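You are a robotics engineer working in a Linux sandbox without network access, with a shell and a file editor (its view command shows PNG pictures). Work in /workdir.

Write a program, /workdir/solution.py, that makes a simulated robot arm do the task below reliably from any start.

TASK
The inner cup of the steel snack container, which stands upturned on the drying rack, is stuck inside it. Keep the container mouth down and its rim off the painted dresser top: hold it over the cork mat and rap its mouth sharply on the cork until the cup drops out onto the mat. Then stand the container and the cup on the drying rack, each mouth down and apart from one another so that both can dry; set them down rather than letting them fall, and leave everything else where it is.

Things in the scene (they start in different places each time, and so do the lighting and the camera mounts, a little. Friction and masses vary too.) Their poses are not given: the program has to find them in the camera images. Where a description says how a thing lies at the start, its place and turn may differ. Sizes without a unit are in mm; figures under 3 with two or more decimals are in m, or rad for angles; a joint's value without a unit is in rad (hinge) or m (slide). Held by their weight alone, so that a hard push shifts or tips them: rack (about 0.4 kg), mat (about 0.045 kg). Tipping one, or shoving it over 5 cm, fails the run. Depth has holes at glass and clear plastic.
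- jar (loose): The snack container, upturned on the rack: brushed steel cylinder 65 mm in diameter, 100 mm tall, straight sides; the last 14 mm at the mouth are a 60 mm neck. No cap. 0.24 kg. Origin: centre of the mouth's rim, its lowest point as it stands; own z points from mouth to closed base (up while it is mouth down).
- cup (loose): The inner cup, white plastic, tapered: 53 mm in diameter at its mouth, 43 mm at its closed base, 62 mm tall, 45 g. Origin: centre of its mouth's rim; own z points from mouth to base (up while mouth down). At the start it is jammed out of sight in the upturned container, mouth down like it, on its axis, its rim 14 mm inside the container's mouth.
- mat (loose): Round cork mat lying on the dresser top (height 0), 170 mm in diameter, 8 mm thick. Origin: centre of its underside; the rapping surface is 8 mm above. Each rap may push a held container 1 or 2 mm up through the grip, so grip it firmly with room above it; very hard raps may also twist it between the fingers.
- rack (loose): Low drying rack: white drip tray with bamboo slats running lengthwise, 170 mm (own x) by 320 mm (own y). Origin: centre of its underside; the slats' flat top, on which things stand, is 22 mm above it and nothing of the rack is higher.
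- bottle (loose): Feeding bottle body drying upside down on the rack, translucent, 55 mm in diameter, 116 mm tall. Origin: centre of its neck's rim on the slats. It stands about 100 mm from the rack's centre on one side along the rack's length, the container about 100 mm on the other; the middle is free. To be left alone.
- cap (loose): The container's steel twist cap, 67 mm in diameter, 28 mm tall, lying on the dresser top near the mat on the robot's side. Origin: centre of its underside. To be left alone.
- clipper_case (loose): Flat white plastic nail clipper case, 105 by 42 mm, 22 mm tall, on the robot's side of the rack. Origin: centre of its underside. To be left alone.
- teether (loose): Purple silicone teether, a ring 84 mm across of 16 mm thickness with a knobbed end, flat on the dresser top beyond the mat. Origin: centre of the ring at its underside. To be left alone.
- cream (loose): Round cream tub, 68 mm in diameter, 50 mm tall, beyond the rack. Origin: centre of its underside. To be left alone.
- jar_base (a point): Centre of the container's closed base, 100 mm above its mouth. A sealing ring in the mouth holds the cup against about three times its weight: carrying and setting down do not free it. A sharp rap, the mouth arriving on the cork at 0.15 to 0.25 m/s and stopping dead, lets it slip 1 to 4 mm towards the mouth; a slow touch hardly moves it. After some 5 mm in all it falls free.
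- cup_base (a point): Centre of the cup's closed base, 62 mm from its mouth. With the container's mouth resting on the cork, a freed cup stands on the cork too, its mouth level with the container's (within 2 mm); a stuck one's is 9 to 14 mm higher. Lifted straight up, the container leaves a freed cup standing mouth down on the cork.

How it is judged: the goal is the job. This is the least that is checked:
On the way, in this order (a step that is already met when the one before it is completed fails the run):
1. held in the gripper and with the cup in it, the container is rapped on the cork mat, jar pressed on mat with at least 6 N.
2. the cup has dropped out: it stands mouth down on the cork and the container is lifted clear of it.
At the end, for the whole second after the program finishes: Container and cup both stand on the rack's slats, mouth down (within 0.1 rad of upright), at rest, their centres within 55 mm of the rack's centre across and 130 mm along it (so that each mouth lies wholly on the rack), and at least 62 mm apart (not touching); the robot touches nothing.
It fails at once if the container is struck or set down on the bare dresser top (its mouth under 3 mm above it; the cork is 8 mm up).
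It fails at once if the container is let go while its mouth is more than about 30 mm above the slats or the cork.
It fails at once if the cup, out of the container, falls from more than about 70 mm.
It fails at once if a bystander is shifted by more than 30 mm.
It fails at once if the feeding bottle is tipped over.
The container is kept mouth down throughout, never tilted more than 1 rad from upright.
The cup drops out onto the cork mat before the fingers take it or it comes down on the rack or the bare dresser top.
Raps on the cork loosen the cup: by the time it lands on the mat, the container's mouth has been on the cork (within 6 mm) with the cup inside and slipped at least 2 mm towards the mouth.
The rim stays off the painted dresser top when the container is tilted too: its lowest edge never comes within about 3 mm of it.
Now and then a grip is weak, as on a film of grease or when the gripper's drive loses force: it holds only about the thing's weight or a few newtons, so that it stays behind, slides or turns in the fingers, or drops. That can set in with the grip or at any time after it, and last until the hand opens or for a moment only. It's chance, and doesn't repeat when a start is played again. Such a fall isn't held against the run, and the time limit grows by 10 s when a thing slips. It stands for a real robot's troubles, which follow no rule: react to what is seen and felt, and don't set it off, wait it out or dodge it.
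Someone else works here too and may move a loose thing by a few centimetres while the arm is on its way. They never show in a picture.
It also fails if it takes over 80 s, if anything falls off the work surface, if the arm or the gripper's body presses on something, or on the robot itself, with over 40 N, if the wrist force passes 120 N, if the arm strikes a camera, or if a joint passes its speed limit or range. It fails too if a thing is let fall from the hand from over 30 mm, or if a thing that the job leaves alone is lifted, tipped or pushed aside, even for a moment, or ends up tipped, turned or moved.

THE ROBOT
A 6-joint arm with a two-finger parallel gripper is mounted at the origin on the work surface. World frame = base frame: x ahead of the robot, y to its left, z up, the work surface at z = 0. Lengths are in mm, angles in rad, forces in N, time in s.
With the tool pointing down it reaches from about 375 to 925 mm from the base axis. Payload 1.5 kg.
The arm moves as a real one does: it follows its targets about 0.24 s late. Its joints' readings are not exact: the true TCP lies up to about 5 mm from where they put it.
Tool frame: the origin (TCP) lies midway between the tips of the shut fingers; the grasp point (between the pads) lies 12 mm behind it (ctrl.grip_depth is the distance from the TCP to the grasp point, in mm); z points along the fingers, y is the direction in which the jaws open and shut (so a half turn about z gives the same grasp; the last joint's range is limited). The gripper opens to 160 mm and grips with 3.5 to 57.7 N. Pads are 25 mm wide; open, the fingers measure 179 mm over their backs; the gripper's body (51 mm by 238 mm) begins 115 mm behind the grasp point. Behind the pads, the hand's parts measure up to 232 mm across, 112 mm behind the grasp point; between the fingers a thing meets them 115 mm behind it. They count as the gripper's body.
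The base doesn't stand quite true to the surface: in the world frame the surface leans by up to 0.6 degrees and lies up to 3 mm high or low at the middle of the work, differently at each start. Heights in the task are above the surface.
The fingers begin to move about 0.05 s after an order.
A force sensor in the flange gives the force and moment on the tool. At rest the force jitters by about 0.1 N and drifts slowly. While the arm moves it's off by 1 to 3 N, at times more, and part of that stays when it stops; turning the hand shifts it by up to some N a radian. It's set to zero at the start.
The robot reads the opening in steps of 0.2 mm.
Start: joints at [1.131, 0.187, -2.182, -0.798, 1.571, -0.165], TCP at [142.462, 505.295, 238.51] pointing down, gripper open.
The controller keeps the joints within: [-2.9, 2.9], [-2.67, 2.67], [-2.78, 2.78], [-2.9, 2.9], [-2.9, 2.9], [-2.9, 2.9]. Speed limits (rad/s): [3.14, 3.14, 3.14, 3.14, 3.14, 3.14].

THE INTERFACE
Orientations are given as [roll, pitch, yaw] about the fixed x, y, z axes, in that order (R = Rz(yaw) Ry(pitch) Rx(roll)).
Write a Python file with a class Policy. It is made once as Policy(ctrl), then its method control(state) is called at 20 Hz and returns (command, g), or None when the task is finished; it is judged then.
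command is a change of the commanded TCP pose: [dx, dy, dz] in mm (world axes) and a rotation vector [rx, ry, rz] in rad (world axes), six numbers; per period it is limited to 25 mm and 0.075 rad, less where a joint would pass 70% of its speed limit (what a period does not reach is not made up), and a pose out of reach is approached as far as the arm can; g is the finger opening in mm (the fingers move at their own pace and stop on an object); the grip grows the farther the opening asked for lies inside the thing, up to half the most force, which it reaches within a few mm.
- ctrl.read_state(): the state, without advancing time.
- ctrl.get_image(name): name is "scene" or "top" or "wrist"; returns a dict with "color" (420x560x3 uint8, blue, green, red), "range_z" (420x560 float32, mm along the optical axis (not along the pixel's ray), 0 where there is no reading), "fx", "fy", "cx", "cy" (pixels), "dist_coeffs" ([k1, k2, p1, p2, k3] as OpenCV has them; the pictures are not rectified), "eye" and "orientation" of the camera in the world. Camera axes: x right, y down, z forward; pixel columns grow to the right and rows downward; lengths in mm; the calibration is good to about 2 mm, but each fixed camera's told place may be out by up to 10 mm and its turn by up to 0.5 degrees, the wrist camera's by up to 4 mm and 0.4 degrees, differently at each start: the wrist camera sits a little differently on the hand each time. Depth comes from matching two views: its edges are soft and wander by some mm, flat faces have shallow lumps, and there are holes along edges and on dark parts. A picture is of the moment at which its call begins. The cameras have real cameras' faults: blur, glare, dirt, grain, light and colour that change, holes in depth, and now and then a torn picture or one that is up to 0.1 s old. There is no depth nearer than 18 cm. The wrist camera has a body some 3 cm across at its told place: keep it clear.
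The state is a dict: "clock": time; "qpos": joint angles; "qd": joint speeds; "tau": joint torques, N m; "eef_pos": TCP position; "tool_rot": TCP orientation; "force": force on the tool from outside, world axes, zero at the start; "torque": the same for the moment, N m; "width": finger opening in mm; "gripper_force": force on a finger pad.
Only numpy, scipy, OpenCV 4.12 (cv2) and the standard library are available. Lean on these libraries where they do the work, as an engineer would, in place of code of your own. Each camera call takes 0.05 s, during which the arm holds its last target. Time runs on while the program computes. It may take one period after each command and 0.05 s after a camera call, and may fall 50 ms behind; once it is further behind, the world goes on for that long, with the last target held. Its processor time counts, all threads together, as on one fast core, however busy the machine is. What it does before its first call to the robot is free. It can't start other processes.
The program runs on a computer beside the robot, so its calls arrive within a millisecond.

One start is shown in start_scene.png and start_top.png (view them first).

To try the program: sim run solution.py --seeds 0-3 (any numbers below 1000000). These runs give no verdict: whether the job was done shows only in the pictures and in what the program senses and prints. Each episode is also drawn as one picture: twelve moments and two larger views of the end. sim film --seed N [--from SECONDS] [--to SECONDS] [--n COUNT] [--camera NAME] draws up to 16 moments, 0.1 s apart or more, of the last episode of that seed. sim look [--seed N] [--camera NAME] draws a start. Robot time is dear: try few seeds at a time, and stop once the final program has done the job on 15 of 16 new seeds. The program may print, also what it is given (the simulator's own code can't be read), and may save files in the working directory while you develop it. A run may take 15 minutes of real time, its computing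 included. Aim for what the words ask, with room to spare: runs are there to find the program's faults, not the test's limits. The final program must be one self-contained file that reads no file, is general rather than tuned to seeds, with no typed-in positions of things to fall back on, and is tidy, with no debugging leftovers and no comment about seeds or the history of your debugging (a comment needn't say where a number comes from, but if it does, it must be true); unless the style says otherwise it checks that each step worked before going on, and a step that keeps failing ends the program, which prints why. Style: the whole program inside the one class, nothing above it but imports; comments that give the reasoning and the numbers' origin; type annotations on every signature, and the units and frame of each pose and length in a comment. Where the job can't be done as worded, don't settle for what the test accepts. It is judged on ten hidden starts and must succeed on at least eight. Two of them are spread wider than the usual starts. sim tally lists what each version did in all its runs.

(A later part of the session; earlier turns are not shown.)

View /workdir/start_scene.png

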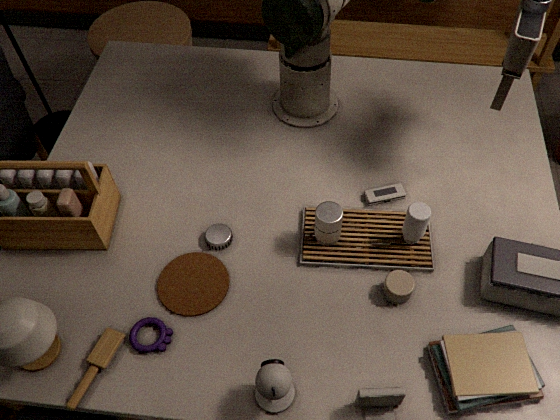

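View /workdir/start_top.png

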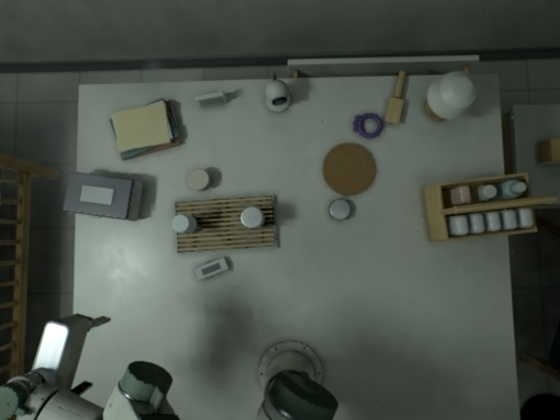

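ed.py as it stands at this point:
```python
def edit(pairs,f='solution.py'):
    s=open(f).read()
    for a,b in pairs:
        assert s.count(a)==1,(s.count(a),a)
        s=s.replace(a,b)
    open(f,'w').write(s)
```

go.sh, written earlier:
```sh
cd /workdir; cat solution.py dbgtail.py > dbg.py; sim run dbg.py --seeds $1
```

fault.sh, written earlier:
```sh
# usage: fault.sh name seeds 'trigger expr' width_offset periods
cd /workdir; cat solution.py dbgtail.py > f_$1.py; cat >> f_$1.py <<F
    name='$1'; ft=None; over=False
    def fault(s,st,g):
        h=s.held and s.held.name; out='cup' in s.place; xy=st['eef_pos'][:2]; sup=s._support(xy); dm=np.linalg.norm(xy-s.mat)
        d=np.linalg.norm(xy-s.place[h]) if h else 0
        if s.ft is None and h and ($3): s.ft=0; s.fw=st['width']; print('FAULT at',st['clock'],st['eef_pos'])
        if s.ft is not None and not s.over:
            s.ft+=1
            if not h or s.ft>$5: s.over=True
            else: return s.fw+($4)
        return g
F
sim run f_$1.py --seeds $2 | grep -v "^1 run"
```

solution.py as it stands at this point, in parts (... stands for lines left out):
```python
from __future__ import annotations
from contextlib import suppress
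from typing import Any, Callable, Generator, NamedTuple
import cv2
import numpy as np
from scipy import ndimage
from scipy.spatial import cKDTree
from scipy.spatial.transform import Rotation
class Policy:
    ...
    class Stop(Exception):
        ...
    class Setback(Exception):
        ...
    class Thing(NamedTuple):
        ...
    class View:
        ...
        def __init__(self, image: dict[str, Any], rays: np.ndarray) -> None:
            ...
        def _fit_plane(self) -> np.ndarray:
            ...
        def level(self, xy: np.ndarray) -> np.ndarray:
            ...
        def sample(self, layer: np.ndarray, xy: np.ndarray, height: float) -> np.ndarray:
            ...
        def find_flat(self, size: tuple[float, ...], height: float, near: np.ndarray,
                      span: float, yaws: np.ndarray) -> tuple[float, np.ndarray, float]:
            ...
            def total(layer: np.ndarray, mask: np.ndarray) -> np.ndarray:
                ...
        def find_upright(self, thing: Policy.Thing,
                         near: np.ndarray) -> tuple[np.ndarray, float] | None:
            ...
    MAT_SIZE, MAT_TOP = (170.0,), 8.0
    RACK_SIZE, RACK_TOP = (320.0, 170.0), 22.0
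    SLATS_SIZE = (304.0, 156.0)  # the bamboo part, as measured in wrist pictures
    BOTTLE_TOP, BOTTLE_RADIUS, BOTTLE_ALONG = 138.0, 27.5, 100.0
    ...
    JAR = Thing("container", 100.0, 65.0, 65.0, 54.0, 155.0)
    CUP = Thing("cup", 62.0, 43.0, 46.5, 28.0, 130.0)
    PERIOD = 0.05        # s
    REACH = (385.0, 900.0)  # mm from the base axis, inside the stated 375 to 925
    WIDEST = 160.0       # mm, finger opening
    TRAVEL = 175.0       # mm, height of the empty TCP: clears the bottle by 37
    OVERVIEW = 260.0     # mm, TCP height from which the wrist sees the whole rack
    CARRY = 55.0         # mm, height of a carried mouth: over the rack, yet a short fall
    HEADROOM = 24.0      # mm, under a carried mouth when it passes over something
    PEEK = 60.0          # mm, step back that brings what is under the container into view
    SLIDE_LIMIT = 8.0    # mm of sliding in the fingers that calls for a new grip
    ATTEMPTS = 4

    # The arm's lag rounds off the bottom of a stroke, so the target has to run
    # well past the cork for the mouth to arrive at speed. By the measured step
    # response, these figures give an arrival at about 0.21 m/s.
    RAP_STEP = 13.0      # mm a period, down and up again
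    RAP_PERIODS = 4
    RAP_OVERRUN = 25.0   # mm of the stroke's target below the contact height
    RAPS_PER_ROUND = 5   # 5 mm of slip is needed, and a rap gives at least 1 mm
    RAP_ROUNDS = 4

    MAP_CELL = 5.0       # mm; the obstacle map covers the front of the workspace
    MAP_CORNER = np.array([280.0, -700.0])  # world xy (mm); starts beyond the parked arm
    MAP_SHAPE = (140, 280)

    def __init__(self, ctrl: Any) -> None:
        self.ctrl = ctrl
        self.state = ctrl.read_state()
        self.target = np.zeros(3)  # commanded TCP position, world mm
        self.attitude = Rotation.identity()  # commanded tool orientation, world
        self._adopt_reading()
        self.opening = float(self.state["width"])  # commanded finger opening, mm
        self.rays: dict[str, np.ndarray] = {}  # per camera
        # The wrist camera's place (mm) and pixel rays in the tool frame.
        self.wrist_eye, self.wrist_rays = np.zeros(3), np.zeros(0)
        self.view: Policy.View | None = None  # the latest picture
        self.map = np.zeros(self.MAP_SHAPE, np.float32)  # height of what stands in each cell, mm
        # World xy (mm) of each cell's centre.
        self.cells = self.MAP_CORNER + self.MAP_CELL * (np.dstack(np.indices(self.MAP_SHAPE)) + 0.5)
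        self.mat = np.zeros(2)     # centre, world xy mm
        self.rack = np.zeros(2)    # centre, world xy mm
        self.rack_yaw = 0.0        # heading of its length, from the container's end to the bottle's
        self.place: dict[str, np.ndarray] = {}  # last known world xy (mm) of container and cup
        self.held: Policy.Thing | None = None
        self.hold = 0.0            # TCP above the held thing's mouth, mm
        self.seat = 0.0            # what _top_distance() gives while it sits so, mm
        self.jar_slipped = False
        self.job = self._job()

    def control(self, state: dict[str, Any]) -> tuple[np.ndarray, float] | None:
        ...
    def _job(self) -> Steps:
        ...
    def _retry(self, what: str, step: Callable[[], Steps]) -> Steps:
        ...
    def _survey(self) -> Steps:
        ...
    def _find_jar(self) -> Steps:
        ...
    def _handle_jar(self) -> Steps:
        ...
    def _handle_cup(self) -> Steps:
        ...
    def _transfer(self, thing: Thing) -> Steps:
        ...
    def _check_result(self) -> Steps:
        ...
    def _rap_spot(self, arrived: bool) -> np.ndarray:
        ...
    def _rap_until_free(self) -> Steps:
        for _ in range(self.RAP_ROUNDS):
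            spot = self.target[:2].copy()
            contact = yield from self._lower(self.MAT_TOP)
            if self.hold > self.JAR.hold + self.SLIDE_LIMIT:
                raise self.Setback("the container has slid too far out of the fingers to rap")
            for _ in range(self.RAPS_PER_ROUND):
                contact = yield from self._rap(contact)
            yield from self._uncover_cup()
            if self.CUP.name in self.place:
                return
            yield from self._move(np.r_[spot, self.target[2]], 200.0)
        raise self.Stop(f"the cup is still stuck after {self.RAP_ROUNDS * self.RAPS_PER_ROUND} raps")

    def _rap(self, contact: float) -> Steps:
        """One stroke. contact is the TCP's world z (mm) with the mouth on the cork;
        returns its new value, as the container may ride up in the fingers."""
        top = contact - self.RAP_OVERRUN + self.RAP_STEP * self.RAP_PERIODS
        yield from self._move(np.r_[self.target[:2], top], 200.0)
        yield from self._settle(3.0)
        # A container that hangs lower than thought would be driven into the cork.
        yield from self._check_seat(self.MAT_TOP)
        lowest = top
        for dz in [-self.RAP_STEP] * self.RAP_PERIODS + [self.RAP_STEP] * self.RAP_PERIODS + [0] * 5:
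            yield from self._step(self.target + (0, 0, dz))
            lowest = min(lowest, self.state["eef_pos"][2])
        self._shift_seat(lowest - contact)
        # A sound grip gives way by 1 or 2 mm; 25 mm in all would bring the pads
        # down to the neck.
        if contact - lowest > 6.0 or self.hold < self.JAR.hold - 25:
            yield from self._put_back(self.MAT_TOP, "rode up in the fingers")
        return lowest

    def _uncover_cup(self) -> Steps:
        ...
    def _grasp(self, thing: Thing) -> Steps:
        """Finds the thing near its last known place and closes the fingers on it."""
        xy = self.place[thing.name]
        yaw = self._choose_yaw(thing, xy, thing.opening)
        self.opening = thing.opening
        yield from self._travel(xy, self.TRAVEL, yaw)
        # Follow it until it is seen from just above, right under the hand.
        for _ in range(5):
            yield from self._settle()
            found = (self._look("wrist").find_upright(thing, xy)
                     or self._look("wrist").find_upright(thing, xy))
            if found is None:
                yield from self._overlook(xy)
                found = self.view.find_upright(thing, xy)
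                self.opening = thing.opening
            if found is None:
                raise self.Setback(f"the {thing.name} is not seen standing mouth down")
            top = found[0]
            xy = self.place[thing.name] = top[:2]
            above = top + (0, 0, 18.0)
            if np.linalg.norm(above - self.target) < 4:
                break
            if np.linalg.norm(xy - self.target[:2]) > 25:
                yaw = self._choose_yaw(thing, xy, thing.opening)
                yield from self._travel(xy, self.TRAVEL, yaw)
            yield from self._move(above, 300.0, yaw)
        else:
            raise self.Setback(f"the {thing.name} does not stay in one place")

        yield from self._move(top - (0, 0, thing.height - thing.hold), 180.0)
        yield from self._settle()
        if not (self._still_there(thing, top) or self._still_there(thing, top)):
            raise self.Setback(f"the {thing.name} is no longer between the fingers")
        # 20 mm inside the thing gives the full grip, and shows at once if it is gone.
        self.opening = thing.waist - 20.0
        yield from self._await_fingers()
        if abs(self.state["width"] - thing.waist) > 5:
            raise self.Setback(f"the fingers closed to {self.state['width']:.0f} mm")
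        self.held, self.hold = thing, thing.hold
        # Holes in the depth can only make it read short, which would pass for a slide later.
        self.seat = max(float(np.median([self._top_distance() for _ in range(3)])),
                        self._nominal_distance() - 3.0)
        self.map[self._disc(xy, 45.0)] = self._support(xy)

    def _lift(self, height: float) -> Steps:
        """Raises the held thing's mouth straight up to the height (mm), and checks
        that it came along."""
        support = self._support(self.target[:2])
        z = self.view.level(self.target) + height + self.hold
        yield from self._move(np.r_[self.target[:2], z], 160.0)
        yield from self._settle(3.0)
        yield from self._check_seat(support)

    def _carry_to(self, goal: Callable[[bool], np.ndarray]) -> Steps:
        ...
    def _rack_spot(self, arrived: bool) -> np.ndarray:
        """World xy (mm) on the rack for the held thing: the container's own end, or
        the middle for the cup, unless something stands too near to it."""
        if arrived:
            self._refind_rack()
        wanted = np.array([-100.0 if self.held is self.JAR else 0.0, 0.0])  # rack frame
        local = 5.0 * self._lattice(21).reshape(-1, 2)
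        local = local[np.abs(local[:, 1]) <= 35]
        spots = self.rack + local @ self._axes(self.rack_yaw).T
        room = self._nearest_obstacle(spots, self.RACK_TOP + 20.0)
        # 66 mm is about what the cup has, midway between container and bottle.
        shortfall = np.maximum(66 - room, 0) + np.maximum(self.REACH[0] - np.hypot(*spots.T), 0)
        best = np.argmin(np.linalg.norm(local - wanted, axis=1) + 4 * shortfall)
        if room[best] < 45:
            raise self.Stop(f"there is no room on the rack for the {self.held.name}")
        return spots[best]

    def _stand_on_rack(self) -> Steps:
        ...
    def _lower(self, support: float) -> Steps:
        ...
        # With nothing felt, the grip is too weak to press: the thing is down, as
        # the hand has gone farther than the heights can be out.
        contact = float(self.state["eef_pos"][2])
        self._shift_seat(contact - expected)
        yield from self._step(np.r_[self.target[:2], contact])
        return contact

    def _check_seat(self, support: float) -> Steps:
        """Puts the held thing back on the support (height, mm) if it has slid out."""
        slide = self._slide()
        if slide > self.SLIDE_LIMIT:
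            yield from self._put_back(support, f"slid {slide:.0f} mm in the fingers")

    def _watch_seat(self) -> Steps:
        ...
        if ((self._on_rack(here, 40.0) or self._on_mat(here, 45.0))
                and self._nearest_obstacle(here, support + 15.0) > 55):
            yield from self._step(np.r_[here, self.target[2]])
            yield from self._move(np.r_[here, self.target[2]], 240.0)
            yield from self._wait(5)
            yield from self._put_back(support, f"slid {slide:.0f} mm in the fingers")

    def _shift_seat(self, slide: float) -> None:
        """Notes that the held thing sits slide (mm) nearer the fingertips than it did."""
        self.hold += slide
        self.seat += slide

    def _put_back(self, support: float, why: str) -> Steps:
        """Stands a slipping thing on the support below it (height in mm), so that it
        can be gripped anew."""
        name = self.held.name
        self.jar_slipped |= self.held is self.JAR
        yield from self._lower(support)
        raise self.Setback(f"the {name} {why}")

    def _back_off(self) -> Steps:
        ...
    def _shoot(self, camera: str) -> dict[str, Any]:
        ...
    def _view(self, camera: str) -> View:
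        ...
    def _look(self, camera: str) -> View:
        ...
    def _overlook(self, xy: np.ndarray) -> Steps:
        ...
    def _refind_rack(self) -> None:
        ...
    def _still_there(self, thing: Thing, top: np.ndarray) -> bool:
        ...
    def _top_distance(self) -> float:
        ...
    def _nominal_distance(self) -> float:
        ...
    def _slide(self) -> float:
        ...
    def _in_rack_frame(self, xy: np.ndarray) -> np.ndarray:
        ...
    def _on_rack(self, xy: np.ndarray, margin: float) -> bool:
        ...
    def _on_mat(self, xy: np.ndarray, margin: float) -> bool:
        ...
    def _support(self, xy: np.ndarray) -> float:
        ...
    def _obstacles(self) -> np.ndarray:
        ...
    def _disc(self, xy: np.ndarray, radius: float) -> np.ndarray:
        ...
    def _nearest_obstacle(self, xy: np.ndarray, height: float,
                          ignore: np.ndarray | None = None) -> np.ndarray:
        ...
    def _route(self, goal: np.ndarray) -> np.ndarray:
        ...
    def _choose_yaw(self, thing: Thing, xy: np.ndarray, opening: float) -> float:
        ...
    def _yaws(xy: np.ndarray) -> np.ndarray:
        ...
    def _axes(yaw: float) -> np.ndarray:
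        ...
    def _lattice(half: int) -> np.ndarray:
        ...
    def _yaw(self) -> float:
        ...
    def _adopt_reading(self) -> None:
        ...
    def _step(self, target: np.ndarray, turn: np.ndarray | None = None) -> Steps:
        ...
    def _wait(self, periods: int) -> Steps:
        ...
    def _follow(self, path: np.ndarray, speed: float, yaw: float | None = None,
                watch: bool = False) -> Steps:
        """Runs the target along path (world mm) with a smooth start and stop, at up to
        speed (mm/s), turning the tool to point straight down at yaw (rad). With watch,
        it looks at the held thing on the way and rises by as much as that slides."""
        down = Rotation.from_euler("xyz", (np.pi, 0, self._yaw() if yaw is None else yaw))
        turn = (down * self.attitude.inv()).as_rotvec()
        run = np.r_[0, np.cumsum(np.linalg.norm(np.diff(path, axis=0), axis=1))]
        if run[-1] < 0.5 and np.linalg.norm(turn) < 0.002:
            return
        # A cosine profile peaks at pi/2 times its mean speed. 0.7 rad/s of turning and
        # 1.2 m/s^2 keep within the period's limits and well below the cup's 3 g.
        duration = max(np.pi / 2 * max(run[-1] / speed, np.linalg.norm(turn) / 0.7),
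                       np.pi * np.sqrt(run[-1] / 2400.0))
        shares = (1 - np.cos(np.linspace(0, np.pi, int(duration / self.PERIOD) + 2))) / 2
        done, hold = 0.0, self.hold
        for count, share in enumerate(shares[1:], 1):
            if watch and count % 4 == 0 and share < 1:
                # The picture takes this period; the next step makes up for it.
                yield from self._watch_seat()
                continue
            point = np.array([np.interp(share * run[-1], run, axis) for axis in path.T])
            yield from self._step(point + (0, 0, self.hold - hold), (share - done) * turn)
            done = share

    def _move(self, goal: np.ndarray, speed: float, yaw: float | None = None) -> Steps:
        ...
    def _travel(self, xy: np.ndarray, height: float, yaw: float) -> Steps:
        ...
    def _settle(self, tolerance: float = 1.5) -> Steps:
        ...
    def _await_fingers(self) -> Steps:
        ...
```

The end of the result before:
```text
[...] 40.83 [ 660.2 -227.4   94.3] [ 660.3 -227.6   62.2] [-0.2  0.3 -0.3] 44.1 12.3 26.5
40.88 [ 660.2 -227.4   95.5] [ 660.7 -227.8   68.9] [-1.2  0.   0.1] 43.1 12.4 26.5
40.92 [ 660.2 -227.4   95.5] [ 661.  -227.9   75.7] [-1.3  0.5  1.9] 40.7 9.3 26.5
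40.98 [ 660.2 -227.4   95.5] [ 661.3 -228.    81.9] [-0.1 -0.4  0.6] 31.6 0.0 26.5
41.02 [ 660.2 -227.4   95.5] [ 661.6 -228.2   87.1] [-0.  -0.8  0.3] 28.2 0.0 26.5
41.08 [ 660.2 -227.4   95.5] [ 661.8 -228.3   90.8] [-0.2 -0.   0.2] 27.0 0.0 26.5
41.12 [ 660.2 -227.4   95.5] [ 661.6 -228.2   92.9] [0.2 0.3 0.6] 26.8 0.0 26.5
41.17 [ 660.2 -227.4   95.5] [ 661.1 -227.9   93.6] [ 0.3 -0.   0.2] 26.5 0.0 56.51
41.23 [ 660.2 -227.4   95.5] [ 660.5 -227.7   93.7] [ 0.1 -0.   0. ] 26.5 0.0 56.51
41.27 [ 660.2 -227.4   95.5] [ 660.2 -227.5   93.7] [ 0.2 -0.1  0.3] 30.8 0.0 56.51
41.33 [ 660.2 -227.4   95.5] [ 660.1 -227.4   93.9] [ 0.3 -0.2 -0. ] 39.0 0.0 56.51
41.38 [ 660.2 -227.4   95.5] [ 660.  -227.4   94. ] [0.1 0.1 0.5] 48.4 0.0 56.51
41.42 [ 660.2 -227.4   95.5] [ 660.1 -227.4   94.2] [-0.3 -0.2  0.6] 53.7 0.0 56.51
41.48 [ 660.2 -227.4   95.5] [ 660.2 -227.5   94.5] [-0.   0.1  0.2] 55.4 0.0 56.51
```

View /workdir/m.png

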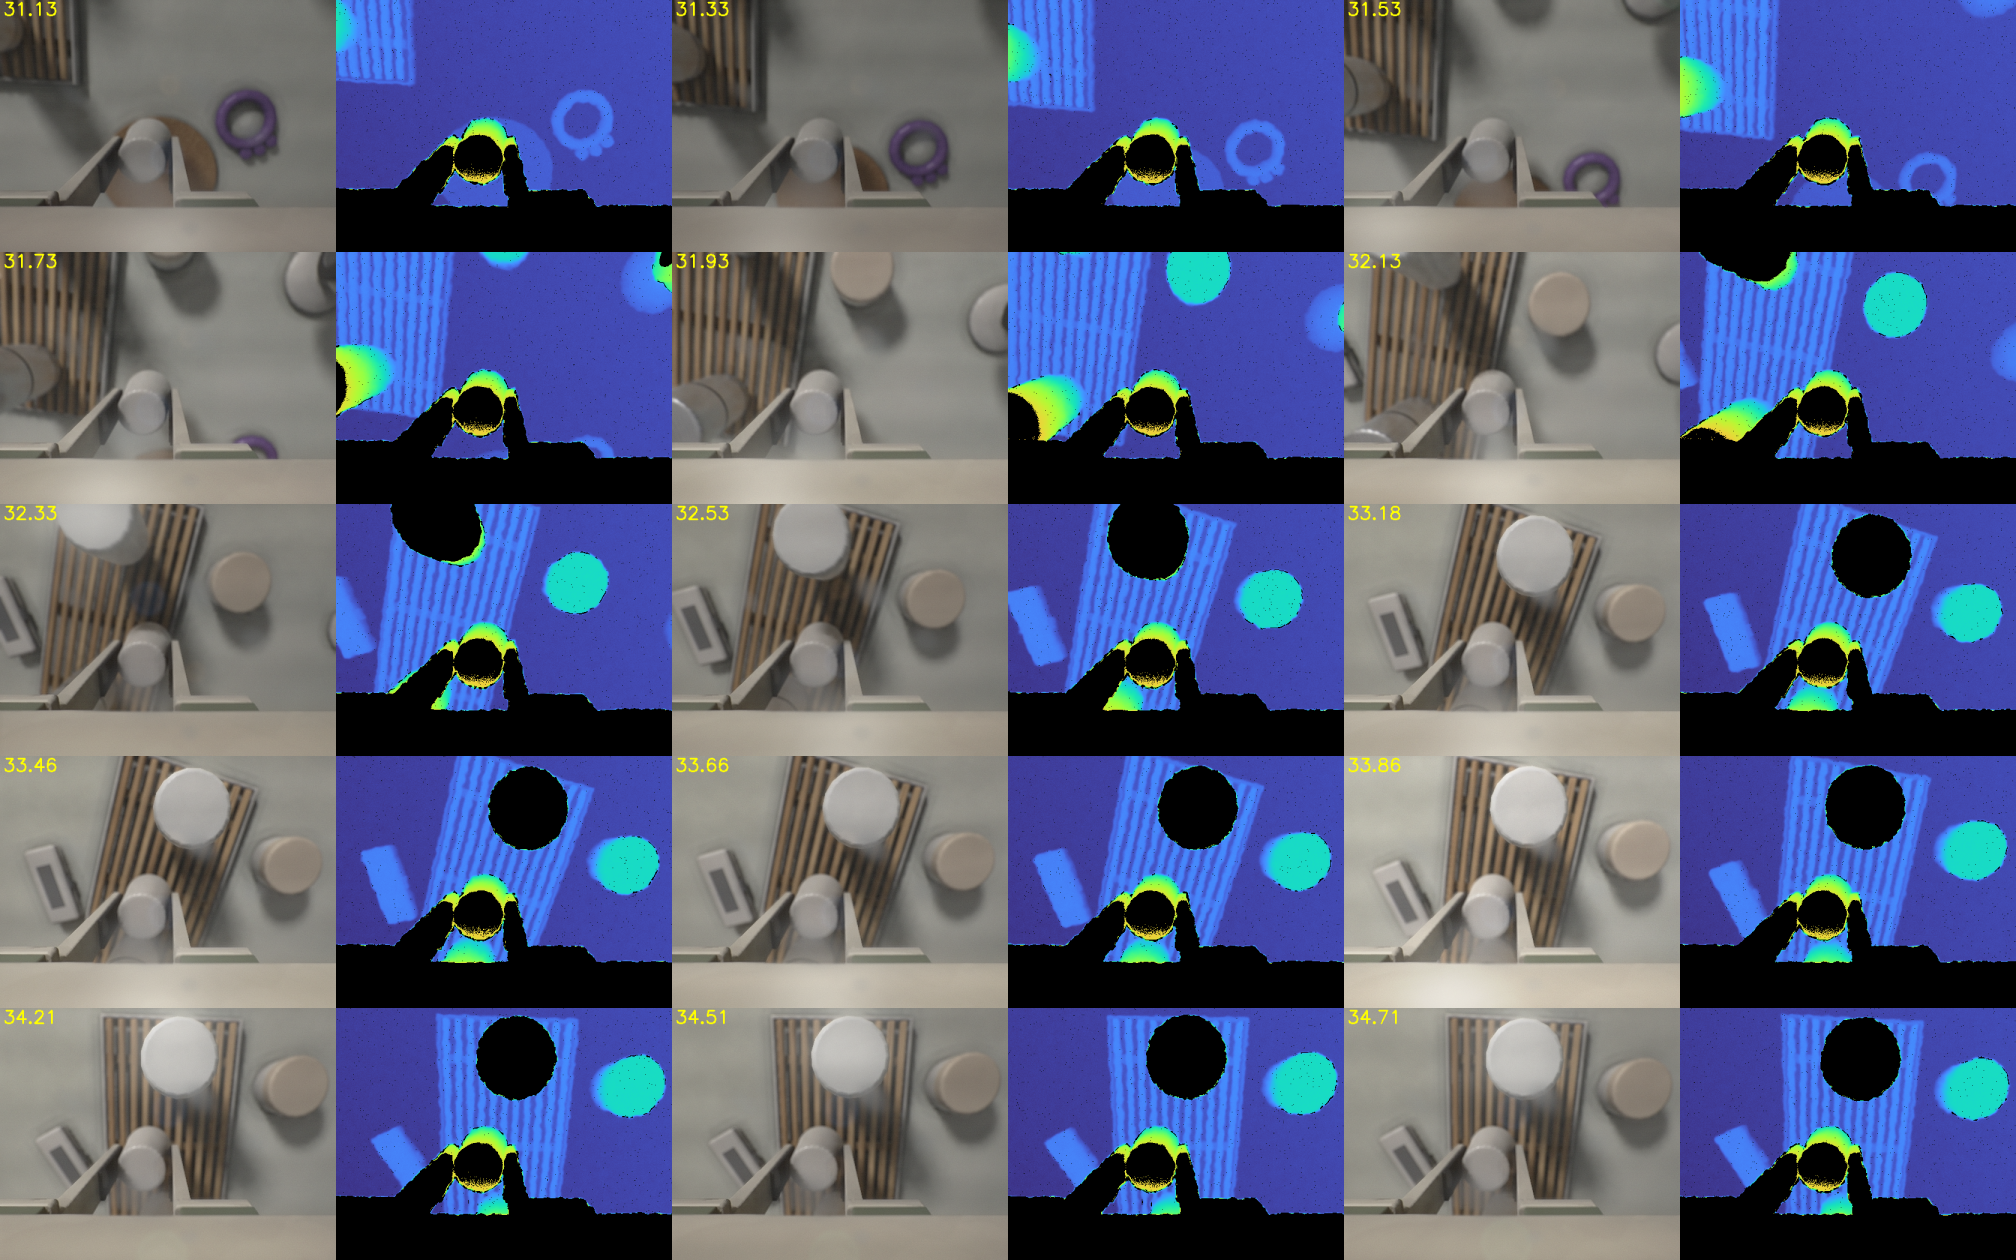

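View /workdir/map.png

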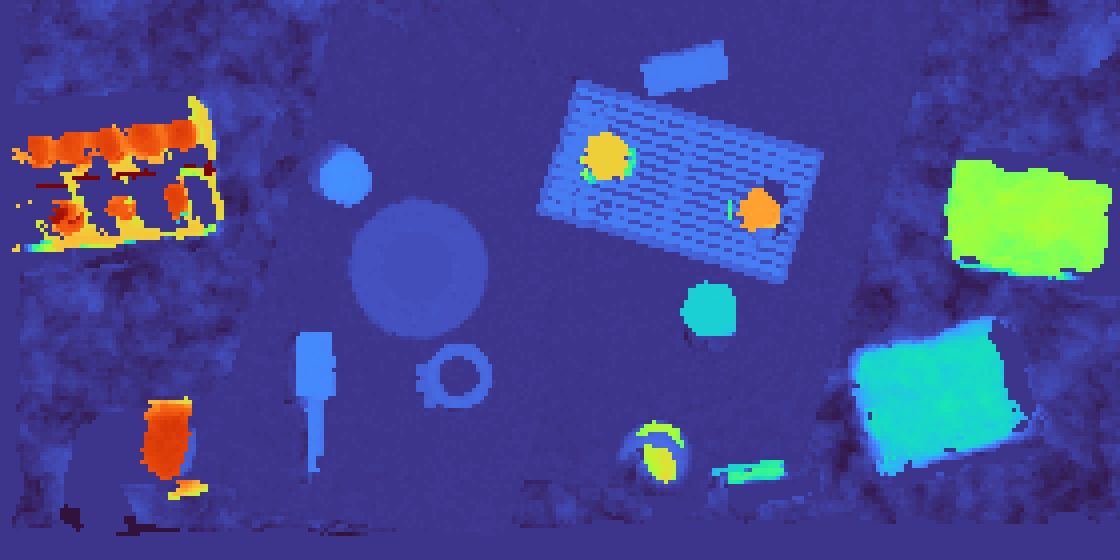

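```bash
cd /workdir; cat > e5.py <<'E'
from ed import edit
s=open('solution.py').read()
a=s.index('    def _check_seat(');b=s.index('    def _shift_seat(')
s=s[:a]+'''    def _grip_fault(self) -> str:
        """What is wrong with the grip, if anything; takes a picture."""
        slide = self._slide()
        if slide > self.SLIDE_LIMIT:
            self._shift_seat(slide)
            self.jar_slipped |= self.held is self.JAR
            return f"the {self.held.name} slid {slide:.0f} mm in the fingers"
        return self._weakness()

    def _weakness(self) -> str:
        """A complaint if the pads press with less than the force asked of them."""
        force = self.ctrl.read_state()["gripper_force"]
        return f"the grip has sunk to {force:.0f} N" if force < self.SOUND_GRIP else ""

    def _check_grip(self, support: float) -> Steps:
        """Puts the held thing back on the support (height, mm) if the grip is failing."""
        if fault := self._grip_fault():
            yield from self._put_back(support, fault)

    def _watch_grip(self) -> Steps:
        """On the way: if the grip is failing, the thing is put down at once where the
        rack or the cork has room for it. Over the paint it has to be carried on."""
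        fault = self._grip_fault()
        here = self.state["eef_pos"][:2]
        support = self._support(here)
        if (fault and (self._on_rack(here, 40.0) or self._on_mat(here, 45.0))
                and self._nearest_obstacle(here, support + 15.0) > 55):
            # The target is ahead of the arm by the lag: call it back.
            yield from self._step(np.r_[here, self.target[2]])
            yield from self._move(np.r_[here, self.target[2]], 240.0)
            yield from self._wait(5)
            yield from self._put_back(support, fault)

'''+s[b:]
open('solution.py','w').write(s)
edit([
('''        """Stands a slipping thing on the support below it (height in mm), so that it
        can be gripped anew."""
        name = self.held.name
        self.jar_slipped |= self.held is self.JAR
        yield from self._lower(support)
        raise self.Setback(f"the {name} {why}")''','''        """Stands a badly held thing on the support below it (height in mm), so that it
        can be gripped anew."""
        yield from self._lower(support)
        raise self.Setback(why)'''),
('"rode up in the fingers"','"the container rode up in the fingers"'),
('self._check_seat(self.MAT_TOP)','self._check_grip(self.MAT_TOP)'),
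('self._check_seat(support)','self._check_grip(support)'),
('self._watch_seat()','self._watch_grip()'),
('''        self.map[self._disc(xy, 45.0)] = self._support(xy)
''','''        self.map[self._disc(xy, 45.0)] = self._support(xy)
        if fault := self._weakness():
            raise self.Setback(fault)
'''),
('''    ATTEMPTS = 4
''','''    SOUND_GRIP = 26.0    # N on a pad: 90 % of the 28.85 that closing well inside gives
    ATTEMPTS = 6
'''),
('''    RAPS_PER_ROUND = 5   # 5 mm of slip is needed, and a rap gives at least 1 mm
    RAP_ROUNDS = 4
''','''    FIRST_RAPS = 5       # before looking: 5 mm of slip is needed, a rap gives 1 or more
    MORE_RAPS = 3        # between later looks
    MOST_RAPS = 17
'''),
('''        for _ in range(self.RAP_ROUNDS):
''','''        """Raps the held container on the cork below it until the cup is seen to be out."""
        while self.raps < self.MOST_RAPS:
'''),
('range(self.RAPS_PER_ROUND)','range(max(self.FIRST_RAPS - self.raps, self.MORE_RAPS))'),
('{self.RAP_ROUNDS * self.RAPS_PER_ROUND}','{self.raps}'),
('''        self._shift_seat(lowest - contact)
''','''        self.raps += 1
        self._shift_seat(lowest - contact)
'''),
('''        self.jar_slipped = False
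''','''        self.jar_slipped = False
        self.raps = 0
'''),
('''        best = np.argmin(np.linalg.norm(local - wanted, axis=1) + 4 * shortfall)
''','''        cost = np.linalg.norm(local - wanted, axis=1) + 4 * shortfall
        if arrived:
            # Stay unless another spot is clearly better: the map's grain is worth 20.
            cost[np.linalg.norm(spots - self.target[:2], axis=1) < 5] -= 30
        best = np.argmin(cost)
'''),
])
E
python3 e5.py; rm data/r_*
cat solution.py dbgtail.py > f_moved.py; cat >> f_moved.py <<'E'
    name='moved'; done=()
    def once(s,k):
        if k in s.done: return False
        s.done+=(k,); return True
    def _rap_spot(s,arrived):
        if not arrived and s.once('mat'): s.mat=s.mat+(30,-30)
        return super()._rap_spot(arrived)
    def _rack_spot(s,arrived):
        if not arrived and s.once('rack'+s.held.name): s.rack=s.rack+((25,25) if s.held is s.JAR else (-25,10))
        return super()._rack_spot(arrived)
    def _grasp(s,t):
        if s.once('g'+t.name): s.place[t.name]=s.place[t.name]+(30,30)
        yield from super()._grasp(t)
    def _move(s,goal,speed,yaw=None):
        if speed==180 and s.once('late%d'%len(s.place)):
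            s.bias=np.array([15,15,0.]); goal=goal+s.bias
        yield from super()._move(goal,speed,yaw)
    bias=0
    def _still_there(s,t,top): return super()._still_there(t,top+s.bias)
    def _back_off(s):
        s.bias=0; yield from super()._back_off()
E
sim run f_moved.py --seeds 30-31 | grep -v drawn; bash go.sh 28 | grep -v drawn;  bash fault.sh weak 32 "h=='container' and d>8" -0.2 9999 | grep -v drawn; grep -v -E "rap |flat" data/r_*moved.txt -h
```

```text
seed 30: ran (57.75 s, 0.8 s of it while the program computed)
  peaks (forces smoothed over 0.04 s; joint_speed as a share of its limit): {'wrist_N': 40.67, 'joint_speed': 0.34}
  printed:
    10.2 s, emptying and racking the container: the container is no longer between the fingers.
    42.2 s, racking the cup: the cup is no longer between the fingers.
    Done: container and cup stand mouth down on the rack.
    tag 626_131moved {'container': array([-102.4,    0.8]), 'cup': array([ 0.4, -0.1])} raps 5 min gf 29
seed 31: ran (62.21 s, 0.76 s of it while the program computed)
  peaks (forces smoothed over 0.04 s; joint_speed as a share of its limit): {'wrist_N': 34.78, 'joint_speed': 0.37}
  printed:
    9.7 s, emptying and racking the container: the container is no longer between the fingers.
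    36.5 s, racking the cup: the cup is no longer between the fingers.
    58.8 s, the final check: the container had to be set down again.
    Done: container and cup stand mouth down on the rack.
    tag 658_-169moved {'container': array([-99.9,   4.4]), 'cup': array([0.7, 4.8])} raps 5 min gf 29
2 run
seed 28: ran (39.2 s, 0.55 s of it while the program computed)
  peaks (forces smoothed over 0.04 s; joint_speed as a share of its limit): {'wrist_N': 33.31, 'joint_speed': 0.3}
  printed:
    Done: container and cup stand mouth down on the rack.
    tag 506_152 {'container': array([-97.9,   1. ]), 'cup': array([1.1, 5. ])} raps 5 min gf 29
1 run
seed 32: ran (50.75 s, 0.55 s of it while the program computed)
  peaks (forces smoothed over 0.04 s; joint_speed as a share of its limit): {'wrist_N': 28.15, 'joint_speed': 0.32}
  printed:
    7.3 s, emptying and racking the container: the grip has sunk to 25 N.
    FAULT at 13.3833 [541.7  28.7 116.2]
    18.6 s, emptying and racking the container: the grip has sunk to 13 N.
    Done: container and cup stand mouth down on the rack.
    tag 538_144weak {'container': array([-98.3,   1.9]), 'cup': array([ 0.4, -3.7])} raps 5 min gf 12
  up container (array([629.2, 235.9, 123.6]), 'h 121.4 tilt 0.007')
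  up container (array([631.3, 237.7, 123.3]), 'h 121.4 tilt 0.010')
  up container (array([630.3, 236.3, 122.8]), 'h 121.4 tilt 0.001')
  up container (array([629.8, 235.9, 123.1]), 'h 121.5 tilt 0.002')
  up container (array([630.3, 236.1, 122.8]), 'h 121.4 tilt 0.003')
11.2-14.6 grasp container [630.3 236.1  76.8] w 65.3 gf 29 seat 154.7 yaw 1.93
15.3 route [ 630.3  236.1  110.4  484.5   35.5  110.4  560.5 -202.   111.5] hmax 58 room 114
19.0 route [ 560.5 -202.   111.5  538.5 -191.   111.3  528.5 -186.   111.2] hmax 58 room 213
20.0 lower (8.0,) hold 53.6 F 4.5 [ 528.5 -186.    63.6]
  up cup (array([ 528.1, -184.2,   72.2]), 'h 69.8 tilt 0.006')
27.8 route [ 508.6 -242.6  140.8  384.  -144.1  100.3  648.6  257.   101.2] hmax 97 room 98
32.9 route [648.6 257.  101.2 630.9 239.3 100.1 624.6 233.  100.1] hmax 57 room 144
33.9 lower (22.0,) hold 44.7 F -0.8 [624.6 233.   67.7]
  up cup (array([ 527.1, -182.7,   72.4]), 'h 69.9 tilt 0.008')
  up cup (array([ 527.1, -183.2,   71.5]), 'h 69.7 tilt 0.006')
  up cup (array([ 526.8, -182.5,   72.4]), 'h 69.9 tilt 0.011')
  up cup (array([ 527.2, -183.2,   71.6]), 'h 69.8 tilt 0.005')
43.5-47.1 grasp cup [ 527.2 -183.2   37.6] w 46.5 gf 29 seat 164.3 yaw 0.94
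48.0 route [ 527.2 -183.2   84.8  464.8   73.    83.8  593.6  137.9   84.7] hmax 57 room 66
51.2 route [593.6 137.9  84.7 608.7 133.   84.  626.5 131.   84.1] hmax 57 room 66
52.1 lower (22.0,) hold 28.1 F 6.4 [626.5 131.   51.3]
  up container (array([624.3, 233.4, 123.8]), 'h 121.4 tilt 0.009')
  up cup (array([626.4, 130.6,  86.3]), 'h 83.8 tilt 0.018')
  up container (array([664.6, -70.9, 127.2]), 'h 122.1 tilt 0.006')
  up container (array([663.7, -72.7, 127.4]), 'h 122.1 tilt 0.001')
  up container (array([664. , -70.9, 127.1]), 'h 122.0 tilt 0.003')
  up container (array([664.2, -70.5, 127.2]), 'h 122.1 tilt 0.010')
  up container (array([663.8, -71. , 127.1]), 'h 122.0 tilt 0.002')
10.7-13.9 grasp container [663.8 -71.   81.1] w 65.1 gf 29 seat 155.5 yaw 1.46
14.6 route [663.8 -71.  114.1 606.1   3.5 113.1 548.5  78.  112. ] hmax 60 room 136
16.5 route [548.5  78.  112.9 538.5  94.  112.7 528.5 110.  112.6] hmax 59 room 220
17.4 lower (8.0,) hold 53.9 F 2.2 [528.5 110.   65.6]
  up cup (array([530.5, 112.9,  73.8]), 'h 70.2 tilt 0.010')
25.2 route [540.7  51.3 142.9 600.  -25.2 103.9 688.6 -43.1 105.5] hmax 99 room 76
27.1 lower (22.0,) hold 44.9 F 0.6 [688.6 -43.1  72.3]
  up cup (array([529.7, 109.5,  74.2]), 'h 70.1 tilt 0.012')
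  up cup (array([529.1, 113.1,  73.8]), 'h 70.1 tilt 0.009')
  up cup (array([529. , 113.4,  74.3]), 'h 70.3 tilt 0.009')
  up cup (array([529. , 113.3,  73.8]), 'h 70.1 tilt 0.008')
37.8-41.2 grasp cup [529.  113.3  39.8] w 46.3 gf 29 seat 165.4 yaw 2.08
42.1 route [ 529.   113.3   86.7  540.   -69.1   86.2  642.5 -137.    87.8] hmax 60 room 71
44.7 route [ 642.5 -137.    87.8  650.5 -154.5   87.7  658.5 -169.    87.8] hmax 60 room 74
45.6 lower (22.0,) hold 28.4 F 6.3 [ 658.5 -169.    55.1]
  up container (array([694.2, -42.4, 127.5]), 'h 122.1 tilt 0.005')
  up container (array([692.4, -42.9, 127.6]), 'h 122.0 tilt 0.007')
  up container (array([692.3, -42.7, 127.6]), 'h 122.1 tilt 0.002')
49.7-54.3 grasp container [692.3 -42.7  81.6] w 65.6 gf 29 seat 155.6 yaw 1.31
55.1 route [692.3 -42.7 114.5 676.3 -54.3 114.3 663.6 -69.1 114.1] hmax 61 room 73
56.1 lower (22.0,) hold 54.7 F -0.3 [663.6 -69.1  81.8]
  up container (array([667.9, -69.4, 127.1]), 'h 122.1 tilt 0.002')
  up cup (array([ 663.3, -169.9,   89.3]), 'h 84.4 tilt 0.017')
```

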